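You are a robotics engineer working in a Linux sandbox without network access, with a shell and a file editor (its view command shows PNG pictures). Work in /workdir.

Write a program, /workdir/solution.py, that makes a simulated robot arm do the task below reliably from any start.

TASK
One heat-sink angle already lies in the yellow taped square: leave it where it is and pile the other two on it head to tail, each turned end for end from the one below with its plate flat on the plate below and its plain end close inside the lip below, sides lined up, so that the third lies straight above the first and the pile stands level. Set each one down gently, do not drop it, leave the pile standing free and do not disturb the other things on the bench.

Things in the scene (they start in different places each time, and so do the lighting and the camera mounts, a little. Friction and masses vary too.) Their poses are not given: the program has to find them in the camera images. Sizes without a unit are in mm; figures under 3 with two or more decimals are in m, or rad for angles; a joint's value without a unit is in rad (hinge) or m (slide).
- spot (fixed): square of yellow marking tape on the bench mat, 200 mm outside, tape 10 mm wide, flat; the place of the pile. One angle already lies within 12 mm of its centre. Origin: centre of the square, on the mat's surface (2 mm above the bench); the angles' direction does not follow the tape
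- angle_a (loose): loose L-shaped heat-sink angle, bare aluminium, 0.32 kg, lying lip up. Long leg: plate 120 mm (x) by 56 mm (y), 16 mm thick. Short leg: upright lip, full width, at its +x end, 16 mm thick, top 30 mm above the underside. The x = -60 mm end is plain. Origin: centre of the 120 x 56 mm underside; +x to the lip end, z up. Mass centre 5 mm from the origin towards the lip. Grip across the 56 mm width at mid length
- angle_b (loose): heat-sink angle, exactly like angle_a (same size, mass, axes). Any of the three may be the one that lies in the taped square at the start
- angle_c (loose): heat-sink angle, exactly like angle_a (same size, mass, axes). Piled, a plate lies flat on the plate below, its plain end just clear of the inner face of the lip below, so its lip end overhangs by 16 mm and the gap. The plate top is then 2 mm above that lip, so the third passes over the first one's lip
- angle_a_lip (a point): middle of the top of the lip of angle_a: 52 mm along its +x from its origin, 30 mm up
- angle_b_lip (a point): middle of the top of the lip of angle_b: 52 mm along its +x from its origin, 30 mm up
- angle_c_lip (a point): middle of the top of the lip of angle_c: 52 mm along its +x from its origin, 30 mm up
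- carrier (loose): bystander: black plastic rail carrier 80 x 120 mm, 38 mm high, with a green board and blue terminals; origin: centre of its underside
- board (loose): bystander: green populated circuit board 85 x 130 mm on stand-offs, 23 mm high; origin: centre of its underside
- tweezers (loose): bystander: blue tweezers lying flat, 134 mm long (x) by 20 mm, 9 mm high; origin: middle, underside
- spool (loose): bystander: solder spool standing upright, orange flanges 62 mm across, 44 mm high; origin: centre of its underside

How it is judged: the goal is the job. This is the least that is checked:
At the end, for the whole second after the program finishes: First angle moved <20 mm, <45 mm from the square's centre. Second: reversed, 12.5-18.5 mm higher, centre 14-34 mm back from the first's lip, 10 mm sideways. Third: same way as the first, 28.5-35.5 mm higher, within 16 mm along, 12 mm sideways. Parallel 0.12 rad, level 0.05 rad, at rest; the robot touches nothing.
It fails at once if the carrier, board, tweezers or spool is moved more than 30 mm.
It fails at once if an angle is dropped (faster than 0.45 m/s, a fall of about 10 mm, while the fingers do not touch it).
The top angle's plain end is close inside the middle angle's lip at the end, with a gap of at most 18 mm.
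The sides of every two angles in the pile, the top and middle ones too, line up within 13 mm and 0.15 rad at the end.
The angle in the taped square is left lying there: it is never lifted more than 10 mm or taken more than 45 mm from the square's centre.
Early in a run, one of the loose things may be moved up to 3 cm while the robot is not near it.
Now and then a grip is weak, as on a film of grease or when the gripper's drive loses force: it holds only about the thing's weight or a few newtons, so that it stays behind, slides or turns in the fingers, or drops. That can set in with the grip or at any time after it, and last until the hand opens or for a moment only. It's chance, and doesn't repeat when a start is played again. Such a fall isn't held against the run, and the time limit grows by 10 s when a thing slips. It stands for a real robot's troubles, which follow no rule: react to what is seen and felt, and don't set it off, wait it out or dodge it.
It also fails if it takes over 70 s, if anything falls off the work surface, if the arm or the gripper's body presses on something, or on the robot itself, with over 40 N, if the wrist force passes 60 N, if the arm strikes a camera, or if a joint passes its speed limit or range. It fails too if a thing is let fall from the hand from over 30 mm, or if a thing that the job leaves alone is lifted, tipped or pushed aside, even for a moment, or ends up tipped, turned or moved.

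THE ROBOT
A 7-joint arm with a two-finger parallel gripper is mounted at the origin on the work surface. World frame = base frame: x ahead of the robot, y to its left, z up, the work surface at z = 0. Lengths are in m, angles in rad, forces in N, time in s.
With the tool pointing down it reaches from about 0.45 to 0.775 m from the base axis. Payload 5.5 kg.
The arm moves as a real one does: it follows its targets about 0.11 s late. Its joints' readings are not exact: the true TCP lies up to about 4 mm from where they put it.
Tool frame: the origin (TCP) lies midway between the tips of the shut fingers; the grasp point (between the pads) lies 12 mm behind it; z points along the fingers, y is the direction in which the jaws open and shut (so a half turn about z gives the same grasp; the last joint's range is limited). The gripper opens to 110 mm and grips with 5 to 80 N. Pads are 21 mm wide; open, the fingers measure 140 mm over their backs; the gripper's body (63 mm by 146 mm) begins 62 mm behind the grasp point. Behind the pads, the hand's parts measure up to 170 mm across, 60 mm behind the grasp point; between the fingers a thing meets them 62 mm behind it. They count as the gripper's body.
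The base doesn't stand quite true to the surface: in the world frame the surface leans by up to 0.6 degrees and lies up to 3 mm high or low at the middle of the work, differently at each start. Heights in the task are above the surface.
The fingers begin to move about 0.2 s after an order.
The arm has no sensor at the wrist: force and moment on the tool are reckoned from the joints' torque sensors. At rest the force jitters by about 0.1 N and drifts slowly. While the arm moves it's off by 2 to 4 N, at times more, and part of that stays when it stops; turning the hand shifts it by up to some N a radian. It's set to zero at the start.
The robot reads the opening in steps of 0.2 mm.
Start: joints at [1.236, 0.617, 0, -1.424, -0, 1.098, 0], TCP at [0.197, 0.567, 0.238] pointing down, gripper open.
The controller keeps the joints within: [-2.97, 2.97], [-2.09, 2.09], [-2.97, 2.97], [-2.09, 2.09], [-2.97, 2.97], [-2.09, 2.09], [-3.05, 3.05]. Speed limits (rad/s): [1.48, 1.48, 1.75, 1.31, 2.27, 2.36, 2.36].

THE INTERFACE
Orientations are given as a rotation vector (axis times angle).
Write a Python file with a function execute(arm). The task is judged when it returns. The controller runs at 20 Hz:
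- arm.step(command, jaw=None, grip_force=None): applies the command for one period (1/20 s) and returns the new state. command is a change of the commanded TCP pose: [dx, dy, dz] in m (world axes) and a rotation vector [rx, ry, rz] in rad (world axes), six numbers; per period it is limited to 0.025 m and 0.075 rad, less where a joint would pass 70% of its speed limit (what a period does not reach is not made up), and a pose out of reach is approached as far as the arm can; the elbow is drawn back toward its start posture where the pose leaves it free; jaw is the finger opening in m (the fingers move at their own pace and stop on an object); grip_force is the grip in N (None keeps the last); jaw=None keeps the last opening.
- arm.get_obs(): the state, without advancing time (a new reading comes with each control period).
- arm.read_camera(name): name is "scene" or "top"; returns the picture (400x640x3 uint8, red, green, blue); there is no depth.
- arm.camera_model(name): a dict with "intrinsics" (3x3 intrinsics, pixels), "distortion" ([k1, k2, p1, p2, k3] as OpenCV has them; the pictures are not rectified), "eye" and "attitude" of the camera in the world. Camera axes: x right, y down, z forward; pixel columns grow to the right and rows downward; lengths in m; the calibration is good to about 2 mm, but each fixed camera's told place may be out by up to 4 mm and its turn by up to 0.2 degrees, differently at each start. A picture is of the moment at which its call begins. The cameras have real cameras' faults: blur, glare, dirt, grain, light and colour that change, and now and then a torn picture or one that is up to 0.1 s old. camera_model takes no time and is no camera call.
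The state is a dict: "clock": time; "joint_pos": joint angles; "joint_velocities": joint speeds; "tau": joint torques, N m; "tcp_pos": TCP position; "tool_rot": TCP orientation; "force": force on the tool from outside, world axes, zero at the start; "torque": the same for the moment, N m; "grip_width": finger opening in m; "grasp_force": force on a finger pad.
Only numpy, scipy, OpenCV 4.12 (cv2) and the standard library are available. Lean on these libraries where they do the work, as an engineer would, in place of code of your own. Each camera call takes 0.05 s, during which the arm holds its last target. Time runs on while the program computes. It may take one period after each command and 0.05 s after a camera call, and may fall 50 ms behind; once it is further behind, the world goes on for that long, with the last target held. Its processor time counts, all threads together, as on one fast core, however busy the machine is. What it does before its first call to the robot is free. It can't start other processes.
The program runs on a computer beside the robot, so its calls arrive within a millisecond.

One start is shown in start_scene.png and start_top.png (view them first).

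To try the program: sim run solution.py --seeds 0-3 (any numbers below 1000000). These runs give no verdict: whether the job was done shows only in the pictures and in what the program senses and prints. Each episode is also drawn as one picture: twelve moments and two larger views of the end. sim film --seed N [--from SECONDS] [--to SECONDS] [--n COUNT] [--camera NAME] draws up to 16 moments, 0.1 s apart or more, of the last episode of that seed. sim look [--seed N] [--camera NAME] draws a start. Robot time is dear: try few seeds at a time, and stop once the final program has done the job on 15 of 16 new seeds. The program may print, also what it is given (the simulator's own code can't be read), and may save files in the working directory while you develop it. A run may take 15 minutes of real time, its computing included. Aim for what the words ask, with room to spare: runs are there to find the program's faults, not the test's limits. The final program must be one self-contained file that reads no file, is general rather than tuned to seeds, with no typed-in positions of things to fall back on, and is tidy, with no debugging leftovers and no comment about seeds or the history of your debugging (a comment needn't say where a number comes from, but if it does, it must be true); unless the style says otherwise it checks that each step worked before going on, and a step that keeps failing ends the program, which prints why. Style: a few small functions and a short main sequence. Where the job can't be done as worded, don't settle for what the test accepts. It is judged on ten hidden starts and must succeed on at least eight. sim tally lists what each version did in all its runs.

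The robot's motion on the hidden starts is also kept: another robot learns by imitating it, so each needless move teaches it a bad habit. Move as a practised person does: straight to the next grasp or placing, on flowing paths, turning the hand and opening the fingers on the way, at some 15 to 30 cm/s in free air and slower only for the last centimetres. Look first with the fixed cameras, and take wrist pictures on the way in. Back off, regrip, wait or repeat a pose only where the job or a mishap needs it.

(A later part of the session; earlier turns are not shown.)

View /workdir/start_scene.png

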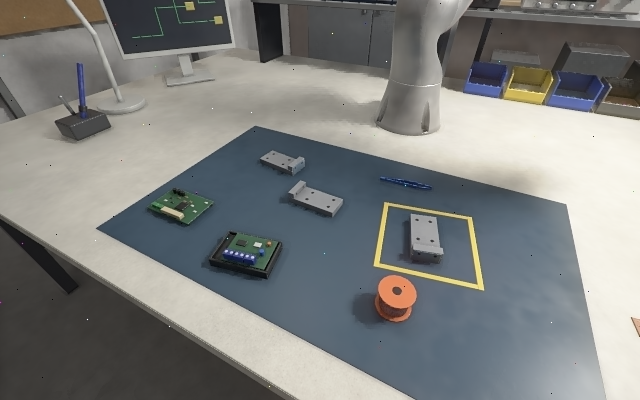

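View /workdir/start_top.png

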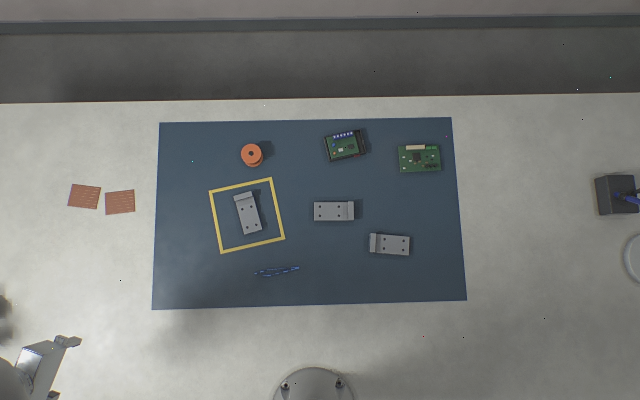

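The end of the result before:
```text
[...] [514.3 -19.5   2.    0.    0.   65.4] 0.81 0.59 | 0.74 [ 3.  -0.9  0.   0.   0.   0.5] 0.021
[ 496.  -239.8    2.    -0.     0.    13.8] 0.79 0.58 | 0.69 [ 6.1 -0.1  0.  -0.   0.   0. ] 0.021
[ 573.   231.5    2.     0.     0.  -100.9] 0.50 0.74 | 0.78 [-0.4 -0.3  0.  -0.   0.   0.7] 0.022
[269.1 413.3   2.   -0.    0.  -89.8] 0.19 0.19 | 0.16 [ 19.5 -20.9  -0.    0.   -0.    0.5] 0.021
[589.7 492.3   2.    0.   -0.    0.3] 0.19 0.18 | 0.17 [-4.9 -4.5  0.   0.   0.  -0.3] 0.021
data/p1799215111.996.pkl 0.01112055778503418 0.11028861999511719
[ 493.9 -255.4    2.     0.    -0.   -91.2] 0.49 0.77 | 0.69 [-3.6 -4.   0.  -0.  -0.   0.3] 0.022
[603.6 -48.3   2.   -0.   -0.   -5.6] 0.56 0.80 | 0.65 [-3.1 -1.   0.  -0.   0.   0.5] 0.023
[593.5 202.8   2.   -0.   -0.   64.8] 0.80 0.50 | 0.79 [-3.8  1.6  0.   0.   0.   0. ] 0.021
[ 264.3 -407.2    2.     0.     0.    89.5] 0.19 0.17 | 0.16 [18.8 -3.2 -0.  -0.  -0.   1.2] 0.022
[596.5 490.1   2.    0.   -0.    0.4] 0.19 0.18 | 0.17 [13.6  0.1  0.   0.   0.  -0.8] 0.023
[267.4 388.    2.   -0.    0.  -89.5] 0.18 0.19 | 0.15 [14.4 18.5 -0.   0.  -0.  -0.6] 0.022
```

```bash
cd /workdir; cat > rest.py <<'E'


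def locate(camera, angle, boxes, reach, freedom=FLAT, yaws=(0.0,)):
    """Find an angle again near where it was; return its pose and edge score."""
    guess, _ = best([scan([camera], angle @ pose(yaw=yaw), boxes, reach) for yaw in yaws])
    return fit([camera], guess, boxes, freedom)


def triangulate(top, scene, angles):
    """Give the angles their heights, and shift both cameras so that they agree."""
    results, misses = [], []
    for angle in angles:
        other, score = locate(scene, angle, [], 0.027)
        if score < SEEN:
            raise Failure("the two cameras do not see the same angles")
        rays = [view[:3, 3] - camera.eye for view, camera in ((angle, top), (other, scene))]
        across = np.cross(*rays)
        depth, _, miss = np.linalg.solve(np.column_stack([*rays, across]), (other - angle)[:3, 3])
        results.append(pose(*(depth * rays[0] + miss * across / 2)) @ angle)
        misses.append(miss * across)
    top.eye += np.mean(misses, 0) / 2
    scene.eye -= np.mean(misses, 0) / 2
    return [fit([top, scene], angle, [], np.maximum(FLAT, [0, 0, 0.01, 0, 0, 0]))[0] for angle in results]


def tape_around(top, angle):
    """How much yellow tape lies around an angle at the distance of the square's sides."""
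    grid, colours = bird_view(top, MAT)
    red, green, blue = np.moveaxis(colours.astype(float), 2, 0)
    yellow = (green > 1.25 * blue) & (red > 0.9 * green) & (red < 1.35 * green)
    distance = np.linalg.norm(grid - angle[:3, 3], axis=2)
    return np.count_nonzero(yellow & (distance > 0.07) & (distance < 0.15))


def survey(top, scene):
    """The angle in the square, and the two loose ones, the nearer first."""
    top.snap()
    scene.snap()
    found = [best([locate(top, patch @ pose(yaw=yaw), [], 0.009) for yaw in (0, np.pi)])
             for patch in grey_patches(top, 7)]
    angles = []
    for angle, score in sorted(found, key=lambda result: -result[1]):
        if score > SEEN and all(distance(angle, other) > 0.07 for other in angles):
            angles.append(angle)
    if len(angles) < 3:
        raise Failure(f"only {len(angles)} of the three angles can be seen")
    angles = triangulate(top, scene, angles[:3])
    tape = [tape_around(top, angle) for angle in angles]
    if max(tape) < 100:
        raise Failure("no angle lies in a yellow square")
    base = angles.pop(int(np.argmax(tape)))
    return base, sorted(angles, key=lambda angle: distance(angle, base))


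def distance(a, b):
    return np.linalg.norm((a - b)[:2, 3])


# ---------------------------------------------------------------- motion

PERIOD = 0.05
TOOL = np.diag([-1.0, 1.0, -1.0])
GRIP_HEIGHT = 0.004
CARRY = 0.060
OPEN = 0.084
GAP = 0.004
CREEP = 0.02


def polar(hand):
    """Radius, azimuth, height, roll, pitch and wrist turn (that of the last joint)."""
    x, y, z, roll, pitch, yaw = coords(hand)
    azimuth = np.arctan2(y, x)
    return np.array([np.hypot(x, y), azimuth, z, roll, pitch, wrap(azimuth - yaw)])


def from_polar(radius, azimuth, z, roll, pitch, wrist):
    return pose(radius * np.cos(azimuth), radius * np.sin(azimuth), z, roll, pitch, azimuth - wrist)


def blend(t):
    t = np.clip(t, 0, 1)
    return t * t * (3 - 2 * t)


class Hand:
    """Moves the hand by overlapping smooth strokes. Its frame is at the TCP, with z up."""

    def __init__(self, arm):
        self.arm, self.state = arm, arm.get_obs()
        self.jaw, self.holding = OPEN, False
        self.z_offset, self.touched = 0.0, False
        self.command = polar(self.pose())
        self.strokes = []

    def pose(self):
        matrix = pose(*self.state["tcp_pos"] + [0, 0, self.z_offset])
        matrix[:3, :3] = Rotation.from_rotvec(self.state["tool_rot"]).as_matrix() @ TOOL
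        return matrix

    def goal(self):
        return from_polar(*self.command + sum(stroke.sum(0) for stroke in self.strokes))

    def steps_left(self):
        return max(map(len, self.strokes), default=0)

    def boxes(self):
        frame, half = self.pose(), self.state["grip_width"] / 2
        parts = [((-0.016, half - 0.003, -0.004), (0.016, half + 0.022, 0.08)),
                 ((-0.016, -half - 0.022, -0.004), (0.016, -half + 0.003, 0.08)),
                 ((-0.037, -0.085, 0.066), (0.037, 0.085, 0.2))]
        return [(frame, np.array(low), np.array(high)) for low, high in parts]

    def aim(self, target, delay=0, least=0.3):
        """Add a stroke that shifts the goal to the target; return its length in steps."""
        start = self.goal()
        change = polar(target) - polar(start)
        turn = max(abs(change[1] - change[5]), 0.9 * abs(change[5])) + np.abs(change[3:5]).sum()
        length = np.linalg.norm((target - start)[:3, 3])
        seconds = max(least, 1.5 * length / 0.36, 2.4 * np.sqrt(length), 1.5 * turn / 1.4)
        steps = int(np.ceil(seconds / PERIOD))
        shares = np.diff(blend(np.arange(-delay, steps + 1) / steps))
        self.strokes.append(shares[:, None] * change)
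        return steps

    def step(self):
        before = from_polar(*self.command)
        self.command = self.command + sum(stroke[0] for stroke in self.strokes)
        self.strokes = [stroke[1:] for stroke in self.strokes if len(stroke) > 1]
        after = from_polar(*self.command)
        turn = Rotation.from_matrix(after[:3, :3] @ before[:3, :3].T).as_rotvec()
        self.state = self.arm.step(np.r_[(after - before)[:3, 3], turn], jaw=self.jaw, grip_force=50)
        if self.holding and self.state["grip_width"] < 2 * HALF_WIDTH - 0.004:
            self.holding = False
            raise Failure("the angle slipped out of the fingers")

    def run(self, spare=0):
        """Go on until `spare` steps of the strokes are left (negative: wait as long after them)."""
        for _ in range(self.steps_left() - spare):
            self.step()

    def travel(self, target):
        """Rise clear, and swing over to the target before the rise has ended."""
        start, delay = self.goal(), self.steps_left()
        rise = target[2, 3] - start[2, 3]
        if rise > 0.01:
            delay += round(0.6 * self.aim(pose(z=rise) @ start, delay))
        self.aim(target, delay)

    def touch_down(self, depth):
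        """Creep down until the hand feels contact; return whether it did."""
        forces = []
        self.strokes.append(np.tile([0, 0, -CREEP * PERIOD, 0, 0, 0], (round(depth / CREEP / PERIOD), 1)))
        for _ in range(self.steps_left() + 2):
            self.step()
            forces.append(self.state["force"][2])
            if len(forces) > 3 and forces[-1] - np.median(forces[-8:-1]) > 5:
                self.strokes = []
                return True
        return False

    def set_jaw(self, opening, done):
        self.jaw = opening
        for _ in range(30):
            self.step()
            if done(self.state):
                return True
        return False


# ---------------------------------------------------------------- the job

def seat(below, gap=GAP):
    """Where an angle lies when it is piled head to tail on another."""
    return below @ pose(x=LIP_INNER - HALF_LENGTH - gap, z=PLATE, yaw=np.pi)


def choose_grip(hand, angle, place):
    """The hand's pose on the angle: of the two ways round, that with less wrist turning."""
    def cost(grip):
        wrist = [polar(frame)[5] for frame in (hand.goal(), angle @ grip, place @ grip)]
        return np.abs(np.diff(wrist)).sum() + 100 * max(np.abs(wrist[1:]).max() - 2.85, 0)
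    return min((pose(x=0.003, z=GRIP_HEIGHT, yaw=yaw) for yaw in (0, np.pi)), key=cost)


def pick(hand, scene, angle, pile):
    grip = choose_grip(hand, angle, seat(pile[-1]))
    hand.jaw = OPEN
    hand.travel(pose(z=CARRY) @ angle @ grip)
    hand.run(2)
    scene.snap()
    new, score = locate(scene, angle, hand.boxes(), 0.036)
    print('look', coords(relative(angle,new))*U, score)
    angle = new
    hand.aim(pose(z=0.006) @ angle @ grip)
    hand.run(2)
    if not hand.touched:
        print('touch', hand.touch_down(0.022), (hand.pose()[2,3]-angle[2,3])*1e3, hand.state['tcp_pos'][2]*1e3)
        offset = angle[2, 3] - hand.pose()[2, 3]
        hand.z_offset += offset
        hand.command[2] += offset
        hand.touched = True
    hand.aim(angle @ grip)
    hand.set_jaw(0.0, lambda state: state["grasp_force"] > 30)
    hand.holding = True
    return grip


def place(hand, scene, grip, pile):
    hover = seat(pile[-1], GAP + 0.006)
    hover[2, 3] = pile[0][2, 3] + CARRY
    hand.travel(hover @ grip)
    hand.run(-3)
    scene.snap()
    guess = hand.pose() @ np.linalg.inv(grip)
    held, score = locate(scene, guess, hand.boxes(), 0.012, HELD)
    print('held', coords(relative(guess,held))*U, score)
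    new, score = locate(scene, pile[-1], hand.boxes() + angle_boxes(held, 0.003), 0.036)
    print('below', coords(relative(pile[-1],new))*U, score)
    pile[-1]=new
    grip = relative(held, hand.pose())
    hand.aim(pose(z=0.006) @ seat(pile[-1]) @ grip)
    hand.run(2)
    print('touch', hand.touch_down(0.014))
    hand.aim(pose(z=hand.pose()[2,3]-hand.goal()[2,3]) @ hand.goal(), least=0.05)
    hand.run(-1)
    scene.snap()
    guess = hand.pose() @ np.linalg.inv(grip)
    print('kin', coords(relative(seat(pile[-1]),guess))*U)
    held, score = locate(scene, seat(pile[-1]), hand.boxes(), 0.009, np.maximum(HELD,FLAT))
    print('seated', coords(relative(seat(pile[-1]),held))*U, score)
    hand.holding = False
    hand.set_jaw(OPEN, lambda state: state["grip_width"] > 0.07)
    pile.append(held)

U=np.array([1e3]*3+[57.3]*3)
np.set_printoptions(precision=1,suppress=True,linewidth=150)
def execute(arm):
    top, scene = Camera(arm, "top"), Camera(arm, "scene")
    base, loose = survey(top, scene)
    for a in [base]+loose: print(coords(a)*U)
    hand = Hand(arm)
    pile = [base]
    for angle in loose:
        grip = pick(hand, scene, angle, pile)
        place(hand, scene, grip, pile)
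    hand.aim(pose(z=0.08) @ hand.goal())
    hand.run(-2)
    q=polar(hand.goal());q[1]+=0.7;q[2]=.2
    hand.aim(from_polar(*q));hand.run(-3);top.snap();scene.snap()
    for cams in ([top],[scene]):
        a,s=fit(cams,pile[2],[],FLAT);b,s2=fit(cams,pile[1],angle_boxes(a,.002),FLAT)
        print(cams[0].name,'3 vs 1',coords(relative(pile[0],a))*U,s,'2 vs seat',coords(relative(seat(pile[0]),b))*U,s2)
E
cat > rec.py <<'E'

import pickle as _p, time as _t
_execute=execute
class _Rec:
    def __init__(s,a): s.a=a; s.log=[]; s.pics=[]; s.models={n:a.camera_model(n) for n in('top','scene')}
    def step(s,c,**k):
        o=s.a.step(c,**k); s.log.append((np.array(c),k,o)); return o
    def get_obs(s): return s.a.get_obs()
    def camera_model(s,n): return s.a.camera_model(n)
    def read_camera(s,n):
        o=s.a.get_obs(); p=s.a.read_camera(n); s.pics.append((n,o,p)); return p
def execute(arm):
    r=_Rec(arm)
    try: _execute(r)
    finally:
        f='data/r%d.pkl'%(abs(r.models['top']['eye'][1])*1e7)
        _p.dump((r.log,r.pics,r.models),open(f,'wb')); print(f)
E
cat vis.py rest.py rec.py > dev.py; sim run dev.py --seeds 0-1
```

```text
seed 0: stopped at 4.54 s: the force at the wrist passed 60 N (4.54 s, 0.06 s of it while the program computed)
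  peaks (forces smoothed over 0.04 s; joint_speed as a share of its limit): {'wrist_N': 61.41, 'joint_speed': 0.43}
  printed:
    [ 572.7  188.8   14.    -0.     0.  -109.9]
    [572.  -22.8  12.5   0.   -0.   85.3]
    [ 546.5 -304.1   10.5   -0.     0.   -13. ]
    look [ 0.  -0.1  0.   0.  -0.   0.2] 0.7772563
    touch True -5.577263141778605 6.952670219310102
    data/r388199.pkl
seed 1: stopped at 4.10 s: the force at the wrist passed 60 N (4.1 s)
  peaks (forces smoothed over 0.04 s; joint_speed as a share of its limit): {'wrist_N': 60.29, 'joint_speed': 0.39}
  printed:
    [546.9 247.5  -1.8   0.   -0.   99.2]
    [569.1 -74.9  -2.1  -0.    0.   -1.7]
    [ 484.7 -251.8   -2.2   -0.    -0.   -88.4]
    look [ 0.3 -0.1  0.  -0.   0.   0.2] 0.71271807
    touch True 6.276997248749704 4.135866767992614
    data/r217816.pkl
seed 0 drawn, picture: /workdir/pics/film_8_0.png
seed 1 drawn, picture: /workdir/pics/film_8_1.png
2 run
```

```bash
cd /workdir; cat > lg.py <<'E'
import pickle,sys,numpy as np
np.set_printoptions(precision=1,suppress=True,linewidth=170)
log,pics,m=pickle.load(open(sys.argv[1],'rb'));a,b=map(float,sys.argv[2:4])
c=pics[0][1]['tcp_pos'].copy()
for cmd,k,o in log:
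    c+=cmd[:3]
    if a<=o['clock']<=b: print('%.2f'%o['clock'],c*1e3,(o['tcp_pos']-c)*1e3,o['force'],'w%.1f g%.1f'%(o['grip_width']*1e3,o['grasp_force']),k['jaw'],'q7 %.2f'%o['joint_pos'][6])
E
python3 lg.py data/r388199.pkl 2.6 5;  python3 lg.py data/r217816.pkl 2.6 5
```

```text
2.61 [573.3  44.7  90.8] [-1.4 23.6  5.2] [-1.2  0.4 -0.1] w84.1 g0.0 0.084 q7 -1.34
2.66 [573.6  34.1  88.5] [-0.9 22.2  4.9] [-2.5  0.8 -0.5] w84.1 g0.0 0.084 q7 -1.36
2.71 [573.7  24.4  86.3] [-0.5 20.6  4.6] [-1.4  0.6 -1.2] w84.1 g0.0 0.084 q7 -1.38
2.76 [573.7  15.5  84.4] [-0.1 19.   4.2] [-1.   0.8 -0.7] w84.1 g0.0 0.084 q7 -1.41
2.81 [573.6   7.6  82.6] [ 0.2 17.2  3.8] [-2.2  0.  -1.1] w84.1 g0.0 0.084 q7 -1.42
2.86 [573.3   0.5  81. ] [ 0.4 15.4  3.4] [-2.6  0.9 -0.5] w84.1 g0.0 0.084 q7 -1.44
2.91 [573.1  -5.5  79.7] [ 0.5 13.5  3. ] [-1.2 -0.  -0.5] w84.1 g0.0 0.084 q7 -1.46
2.96 [572.8 -10.6  78.6] [ 0.5 11.6  2.6] [-2.   0.3 -0.1] w84.1 g0.0 0.084 q7 -1.47
3.01 [572.6 -14.6  77.7] [0.5 9.5 2.1] [-2.7  0.3 -1.2] w84.1 g0.0 0.084 q7 -1.48
3.06 [572.4 -17.5  77.1] [0.4 7.4 1.7] [-0.   0.8 -1.2] w84.1 g0.0 0.084 q7 -1.49
3.16 [572.3 -19.3  75.6] [0.2 2.9 1.7] [-2.1 -0.1 -0.5] w84.1 g0.0 0.084 q7 -1.51
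3.21 [572.2 -19.8  72.5] [0.2 2.1 4. ] [-2.   0.6  0.8] w84.1 g0.0 0.084 q7 -1.51
3.26 [572.2 -19.8  68.1] [0.2 0.9 6.6] [-1.9  0.8  2. ] w84.1 g0.0 0.084 q7 -1.51
3.31 [572.2 -19.8  62.5] [0.2 0.3 9.1] [-2.4  0.2  1. ] w84.1 g0.0 0.084 q7 -1.51
3.36 [572.2 -19.8  56.2] [ 0.2  0.1 11.1] [-3.2 -0.6  1.6] w84.1 g0.0 0.084 q7 -1.52
3.41 [572.3 -19.9  49.5] [ 0.1  0.  12.3] [-3.2  0.8  0.7] w84.1 g0.0 0.084 q7 -1.52
3.46 [572.3 -19.9  42.8] [ 0.1  0.  13. ] [-2.7  1.7  2.1] w84.1 g0.0 0.084 q7 -1.52
3.51 [572.3 -19.9  36.5] [ 0.1  0.  12.9] [-2.   1.1  0.3] w84.1 g0.0 0.084 q7 -1.52
3.56 [572.3 -19.9  31. ] [ 0.  0. 12.] [-2.1 -0.3 -0.2] w84.1 g0.0 0.084 q7 -1.52
3.61 [572.3 -19.9  26.5] [ 0.  -0.  10.3] [-2.3 -0.5 -1.7] w84.1 g0.0 0.084 q7 -1.52
3.66 [572.3 -19.9  22.6] [-0.  0.  9.] [-1.9  0.2 -0.3] w84.1 g0.0 0.084 q7 -1.52
3.71 [572.3 -19.9  20.5] [-0.  -0.   6.4] [-1.8  0.4 -0.7] w84.1 g0.0 0.084 q7 -1.52
3.76 [572.3 -19.9  19.5] [-0.1  0.   3.9] [-2.2  0.7 -0.9] w84.1 g0.0 0.084 q7 -1.52
3.81 [572.3 -19.9  18.5] [-0.1  0.   2.7] [-2.2 -0.3 -0.2] w84.1 g0.0 0.084 q7 -1.52
3.86 [572.3 -19.9  17.5] [-0.1  0.   2.2] [-2.6 -0.4  0.8] w84.1 g0.0 0.084 q7 -1.52
3.91 [572.3 -19.9  16.5] [-0.1 -0.   2.1] [-2.1  0.4  0.5] w84.1 g0.0 0.084 q7 -1.52
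3.96 [572.3 -19.9  15.5] [-0. -0.  2.] [-3.   0.6  1. ] w84.1 g0.0 0.084 q7 -1.52
4.01 [572.3 -19.9  14.5] [-0. -0.  2.] [-2.6  1.1  0.8] w84.1 g0.0 0.084 q7 -1.52
4.06 [572.3 -19.9  13.5] [-0. -0.  2.] [-2.7  1.7  0.9] w84.1 g0.0 0.084 q7 -1.52
4.11 [572.3 -19.9  12.5] [ 0. -0.  2.] [-2.2  0.9  0.7] w84.1 g0.0 0.084 q7 -1.52
4.16 [572.3 -19.9  11.5] [ 0. -0.  2.] [-2.   1.2  0.9] w84.1 g0.0 0.084 q7 -1.52
4.21 [572.3 -19.9  10.5] [ 0. -0.  2.] [-1.8  1.3  0.3] w84.1 g0.0 0.084 q7 -1.52
4.26 [572.3 -19.9   9.5] [-0. -0.  2.] [-0.9  0.   0.5] w84.1 g0.0 0.084 q7 -1.52
4.31 [572.3 -19.9   8.5] [ 0. -0.  2.] [-1.5  0.3 -0.6] w84.1 g0.0 0.084 q7 -1.52
4.36 [572.3 -19.9   7.5] [ 0. -0.  2.] [-2.6  0.1 -0.9] w84.1 g0.0 0.084 q7 -1.52
4.41 [572.3 -19.9   6.5] [ 0. -0.  2.] [-2.9  0.4 -0.8] w84.1 g0.0 0.084 q7 -1.52
4.46 [572.3 -19.9   5.5] [ 0. -0.  2.] [-1.7  0.1  0.3] w84.1 g0.0 0.084 q7 -1.52
4.51 [572.3 -19.9   4.5] [ 0.1 -0.   2.4] [-23.9   0.9  59.2] w83.9 g29.1 0.084 q7 -1.52
2.60 [579.4  21.6  83.4] [-0.8 26.9  6. ] [-3.8  0.9 -0.6] w84.1 g0.0 0.084 q7 -0.22
2.65 [579.4   9.2  80.7] [-0.2 25.6  5.7] [-3.6  0.3  0.3] w84.1 g0.0 0.084 q7 -0.23
2.70 [579.1  -2.5  78.1] [ 0.3 24.3  5.4] [-4.4  1.3 -0.1] w84.1 g0.0 0.084 q7 -0.23
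2.75 [578.6 -13.4  75.6] [ 0.8 22.9  5.1] [-3.   0.6 -0.3] w84.1 g0.0 0.084 q7 -0.23
2.80 [578.  -23.5  73.4] [ 1.1 21.4  4.8] [-3.9  1.1 -0.3] w84.1 g0.0 0.084 q7 -0.24
2.85 [577.3 -32.9  71.3] [ 1.4 19.8  4.4] [-4.1  0.1  0.3] w84.1 g0.0 0.084 q7 -0.24
2.90 [576.5 -41.4  69.4] [ 1.6 18.2  4.1] [-5.2  1.3 -0.5] w84.1 g0.0 0.084 q7 -0.24
2.95 [575.7 -49.   67.7] [ 1.7 16.5  3.7] [-5.2  0.2  0.7] w84.1 g0.0 0.084 q7 -0.24
3.00 [574.9 -55.7  66.2] [ 1.7 14.7  3.3] [-4.5  0.2 -0.5] w84.1 g0.0 0.084 q7 -0.24
3.05 [574.1 -61.4  64.9] [ 1.6 12.9  2.9] [-4.   0.5  0. ] w84.1 g0.0 0.084 q7 -0.24
3.10 [573.4 -66.2  63.8] [ 1.5 11.   2.5] [-5.2  0.8 -0.4] w84.1 g0.0 0.084 q7 -0.24
3.15 [572.9 -70.   63. ] [1.3 9.1 2.1] [-4.3  1.2 -0.3] w84.1 g0.0 0.084 q7 -0.24
3.20 [572.4 -72.8  62.4] [1.  7.  1.6] [-4.4  0.3  0.5] w84.1 g0.0 0.084 q7 -0.24
3.30 [572.2 -74.4  60.9] [0.4 2.8 1.7] [-5.3  0.5  0.7] w84.1 g0.0 0.084 q7 -0.24
3.35 [572.1 -75.   57.9] [0.3 2.  4. ] [-5.4  1.5  1.2] w84.1 g0.0 0.084 q7 -0.24
3.40 [572.1 -75.   53.4] [0.2 0.9 6.6] [-5.3  0.5  2.7] w84.1 g0.0 0.084 q7 -0.24
3.45 [572.2 -75.   47.9] [0.2 0.3 9.1] [-4.6  0.9  2.7] w84.1 g0.0 0.084 q7 -0.24
3.50 [572.2 -75.   41.5] [ 0.1  0.1 11.1] [-3.7  1.2  0.3] w84.1 g0.0 0.084 q7 -0.24
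3.55 [572.2 -75.   34.9] [ 0.1  0.  12.4] [-3.6  1.5  1.2] w84.1 g0.0 0.084 q7 -0.24
3.60 [572.3 -75.   28.2] [ 0. -0. 13.] [-4.1  0.   1.1] w84.1 g0.0 0.084 q7 -0.24
3.65 [572.3 -75.   21.9] [ 0.  -0.  12.9] [-5.5  0.6  1.3] w84.1 g0.0 0.084 q7 -0.24
3.70 [572.3 -75.1  16.3] [-0. -0. 12.] [-4.7  0.8 -0.8] w84.1 g0.0 0.084 q7 -0.23
3.75 [572.4 -75.1  11.9] [-0.1 -0.  10.3] [-4.5  1.2 -0.5] w84.1 g0.0 0.084 q7 -0.23
3.80 [572.4 -75.1   7.9] [-0.  0.  9.] [-4.8  1.7 -0.1] w84.1 g0.0 0.084 q7 -0.23
3.85 [572.4 -75.1   5.9] [-0.1  0.   6.4] [-4.5  0.5 -0. ] w84.1 g0.0 0.084 q7 -0.23
3.90 [572.4 -75.1   4.9] [-0.1  0.   3.9] [-5.   0.6  0.8] w84.1 g0.0 0.084 q7 -0.23
3.95 [572.4 -75.1   3.9] [-0.1  0.   2.7] [-4.5  0.8  0.9] w84.1 g0.0 0.084 q7 -0.23
4.00 [572.4 -75.1   2.9] [-0.1  0.   2.2] [-5.2  0.8  0.5] w84.1 g0.0 0.084 q7 -0.23
4.05 [572.4 -75.1   1.9] [-0.1  0.   2.3] [-18.2  -0.7  53. ] w84.1 g26.4 0.084 q7 -0.22
```

```bash
cd /workdir; cat > probe2.py <<'E'

def execute(arm):
    top, scene = Camera(arm, "top"), Camera(arm, "scene")
    base, loose = survey(top, scene)
    hand = Hand(arm)
    a=loose[0]; x,y=a[:2,3]
    for yaw in (-1.6,-0.8,0,0.8,1.57):
        hand.travel(pose(x,y,0.065,yaw=yaw)); hand.run(-4); top.snap(); scene.snap()
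    hand.travel(pose(.74,.05,0.17,yaw=0.3)); hand.run(-4); top.snap(); scene.snap()
    hand.travel(pose(.74,.05,0.17,yaw=1.8)); hand.run(-4); top.snap(); scene.snap()
E
cat vis.py rest.py probe2.py rec.py > dev.py; sim run dev.py --seeds 1; cat > pv.py <<'E'
import pickle,sys,cv2,numpy as np
from scipy.spatial.transform import Rotation as Rot
log,pics,M=pickle.load(open(sys.argv[1],'rb'))
T=[]
for n,o,p in pics:
    m=M[n];q=m['intrinsics']@Rot.from_rotvec(m['attitude']).as_matrix().T@(o['tcp_pos']+[0,0,.04]-m['eye']);c=q[:2]/q[2]
    T.append(cv2.resize(cv2.getRectSubPix(p,(110,110),tuple(np.round(c)+.5)),None,fx=4,fy=4,interpolation=cv2.INTER_CUBIC))
while len(T)%4:T.append(T[0]*0)
cv2.imwrite('T.png',np.vstack([np.hstack(T[i:i+4]) for i in range(0,len(T),4)])[...,::-1])
E
cp data/r217816.pkl data/hand1.pkl; python3 pv.py data/hand1.pkl
```

View /workdir/T.png

```text
seed 1: ran (13.9 s, 0.05 s of it while the program computed)
  peaks (forces smoothed over 0.04 s; joint_speed as a share of its limit): {'wrist_N': 1.99, 'joint_speed': 0.56}
  printed:
    data/r217816.pkl
seed 1 drawn, picture: /workdir/pics/film_9_1.png
1 run
```

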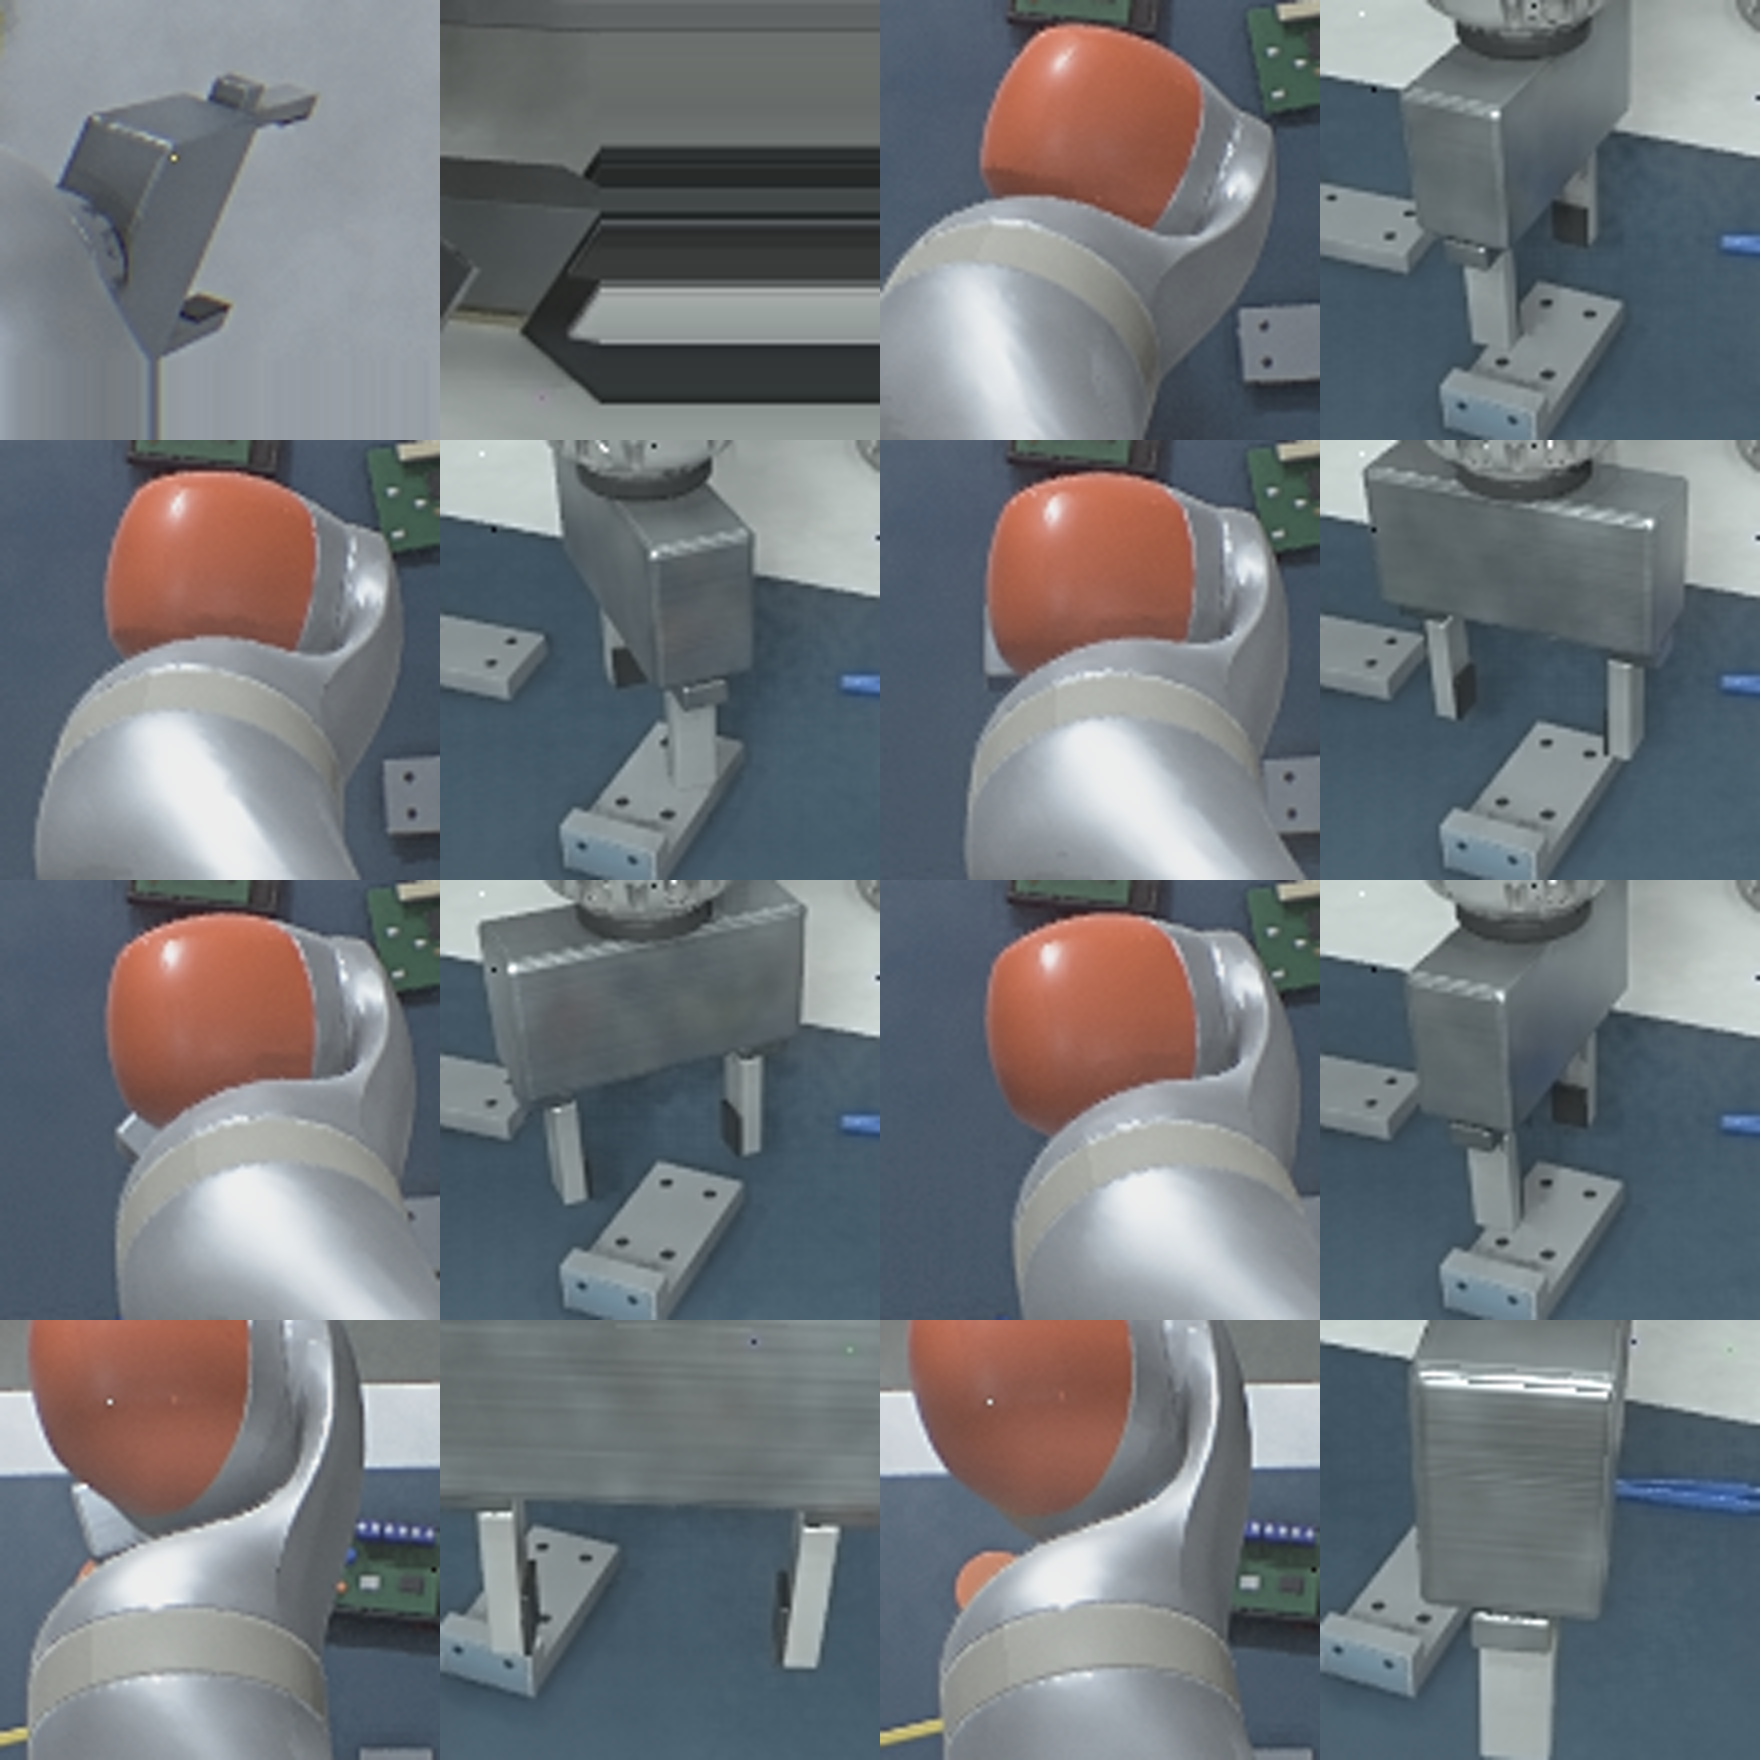

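```bash
cd /workdir; cat > probe3.py <<'E'

def execute(arm):
    top, scene = Camera(arm, "top"), Camera(arm, "scene")
    base, loose = survey(top, scene)
    hand = Hand(arm)
    for a in loose:
        g=choose_grip(hand,a,seat(base)); t=a@g; t[2,3]=.065
        hand.travel(t); hand.run(-3); scene.snap()
        a2,s=locate(scene,a,hand.boxes(),.036)
        t=a2@g; t[2,3]=.012; hand.aim(t); hand.run(-3)
        F=[]
        for i in range(90):
            o=arm.step([0,0,-.0002,0,0,0]); F.append(o['force'][2]); hand.command[2]-=.0002
            if i>3 and F[-1]-np.median(F[-8:-1])>4: break
        z=o['tcp_pos'][2]
        for i in range(3):
            o=arm.step([0,0,.002,0,0,0]); F.append(o['force'][2]); hand.command[2]+=.002
        hand.state=o
        print('Z %.1f vis %.1f base %.1f xy'%(z*1e3,a[2,3]*1e3,base[2,3]*1e3),a[:2,3]*1e3,'moved',(a2-a)[:2,3]*1e3,'%.2f'%s,np.array(F[-7:]))
        scene.snap()
E
cat vis.py rest.py probe3.py rec.py > dev.py; sim run dev.py --seeds 2-11 | grep -v drawn
```

```text
seed 2: ran (16.15 s, 0.05 s of it while the program computed)
  peaks (forces smoothed over 0.04 s; joint_speed as a share of its limit): {'wrist_N': 13.09, 'joint_speed': 0.58}
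  printed:
    Z 3.3 vis 2.0 base 4.8 xy [544.4 -38.3] moved [-0.2 -0.3] 0.72 [ 1.   0.9  1.8 13.4 13.  -0.1  0.1]
    Z 2.6 vis -0.7 base 4.8 xy [ 501.8 -260.2] moved [0.1 1.7] 0.65 [ 0.5  0.7  1.   5.3  7.1 -0.9 -1.1]
    data/r128652.pkl
seed 3: ran (16.32 s, 0.07 s of it while the program computed)
  peaks (forces smoothed over 0.04 s; joint_speed as a share of its limit): {'wrist_N': 12.59, 'joint_speed': 0.46}
  printed:
    Z 2.7 vis -1.8 base -2.0 xy [591.2 -73.9] moved [0.  0.5] 0.79 [ 1.5  1.3  4.6 12.3 12.2 -0.5 -1.4]
    Z 0.9 vis -3.5 base -2.0 xy [ 497.5 -270.3] moved [0.2 0. ] 0.65 [-0.9 -0.7 -0.6  8.5  9.2 -2.1 -2.4]
    data/r249085.pkl
seed 4: ran (11.31 s, 0.06 s of it while the program computed)
  peaks (forces smoothed over 0.04 s; joint_speed as a share of its limit): {'wrist_N': 10.64, 'joint_speed': 0.38}
  printed:
    Z 7.5 vis 4.8 base 5.4 xy [603.2 -48. ] moved [0.4 0. ] 0.60 [ 1.3  1.6  1.6 11.4 10.1 -0.5  0.3]
    Z 8.0 vis 5.0 base 5.4 xy [ 493.8 -255. ] moved [-8.6 15.5] 0.65 [ 1.9  1.5  1.2 10.2  8.2 -0.1 -0.4]
    data/r331244.pkl
seed 5: ran (13.0 s, 0.05 s of it while the program computed)
  peaks (forces smoothed over 0.04 s; joint_speed as a share of its limit): {'wrist_N': 10.04, 'joint_speed': 0.43}
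  printed:
    Z 3.4 vis 0.1 base 3.0 xy [514.9 -20.3] moved [0.1 0.4] 0.71 [ 1.1  1.3  1.2 10.2 10.8 -0.1 -0.6]
    Z 2.0 vis -1.3 base 3.0 xy [ 496.8 -241.5] moved [ 0.8 -0.7] 0.66 [ 0.4  0.5  0.8  6.8  8.1 -0.4  0. ]
    data/r201692.pkl
seed 6: ran (13.85 s, 0.05 s of it while the program computed)
  peaks (forces smoothed over 0.04 s; joint_speed as a share of its limit): {'wrist_N': 14.98, 'joint_speed': 0.56}
  printed:
    Z 6.7 vis 1.4 base 2.4 xy [583.7 -73.6] moved [0.2 0.3] 0.75 [ 1.6  1.7  2.  11.7 10.9 -0.1 -1. ]
    Z 7.7 vis 2.4 base 2.4 xy [ 450.  -243.5] moved [-17.4  -8.7] 0.72 [ 1.   1.1  1.3 16.1 14.2  1.   0.5]
    data/r385165.pkl
seed 7: ran (12.32 s, 0.07 s of it while the program computed)
  peaks (forces smoothed over 0.04 s; joint_speed as a share of its limit): {'wrist_N': 9.99, 'joint_speed': 0.42}
  printed:
    Z 6.1 vis 2.3 base 4.5 xy [595.5 -52.6] moved [ 0.  -0.2] 0.76 [ 1.7  1.4  1.8 10.4 10.5  0.7 -0.2]
    Z 3.8 vis 1.0 base 4.5 xy [ 476.5 -279.1] moved [ 0.1 -0. ] 0.70 [ 1.1  0.9  1.1  6.4  8.4  0.2 -0.5]
    data/r404147.pkl
seed 8: ran (12.42 s, 0.12 s of it while the program computed)
  peaks (forces smoothed over 0.04 s; joint_speed as a share of its limit): {'wrist_N': 10.54, 'joint_speed': 0.38}
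  printed:
    Z 4.0 vis -1.9 base -2.1 xy [522.4 -52.2] moved [0.3 0.1] 0.71 [ 1.2  0.9  0.6  9.5 10.  -0.9 -0.5]
    Z 4.8 vis -1.1 base -2.1 xy [ 470.2 -298.3] moved [17.1  4.9] 0.59 [ 1.2  1.1  0.8  9.3  8.8  0.2 -0.6]
    data/r113756.pkl
seed 9: ran (12.29 s, 0.14 s of it while the program computed)
  peaks (forces smoothed over 0.04 s; joint_speed as a share of its limit): {'wrist_N': 13.86, 'joint_speed': 0.44}
  printed:
    Z 4.1 vis 5.5 base 5.8 xy [517.1 -50.7] moved [-13.2  19.9] 0.72 [ 0.1 -0.3 -0.5 13.1 11.7 -1.9 -2. ]
    Z 5.0 vis 5.1 base 5.8 xy [ 454.6 -247.4] moved [0.  0.7] 0.63 [-0.2 -0.1  0.1 12.9 11.7 -1.1 -1.5]
    data/r193018.pkl
seed 10: ran (13.71 s, 0.11 s of it while the program computed)
  peaks (forces smoothed over 0.04 s; joint_speed as a share of its limit): {'wrist_N': 12.57, 'joint_speed': 0.57}
  printed:
    Z 5.9 vis 1.8 base 3.6 xy [556.9 -22. ] moved [0.2 0.1] 0.76 [ 1.5  1.3  3.8 13.3 12.7 -0.7 -0.4]
    Z 6.0 vis 0.6 base 3.6 xy [ 512.8 -257. ] moved [ 0.2 -0.3] 0.64 [ 1.1  1.4  1.2  6.6  6.6 -0.3 -0.2]
    data/r349015.pkl
seed 11: ran (13.57 s, 0.07 s of it while the program computed)
  peaks (forces smoothed over 0.04 s; joint_speed as a share of its limit): {'wrist_N': 8.03, 'joint_speed': 0.56}
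  printed:
    Z 2.0 vis -3.1 base -4.4 xy [610.9 -43.6] moved [ 0.2 -0. ] 0.72 [1.2 0.9 0.8 6.7 6.7 0.2 0.3]
    Z 3.0 vis -2.5 base -4.4 xy [ 519.5 -292.7] moved [-0.1 -0.8] 0.61 [1.6 1.9 2.1 8.6 9.1 1.  0.4]
    data/r259300.pkl
10 run
```

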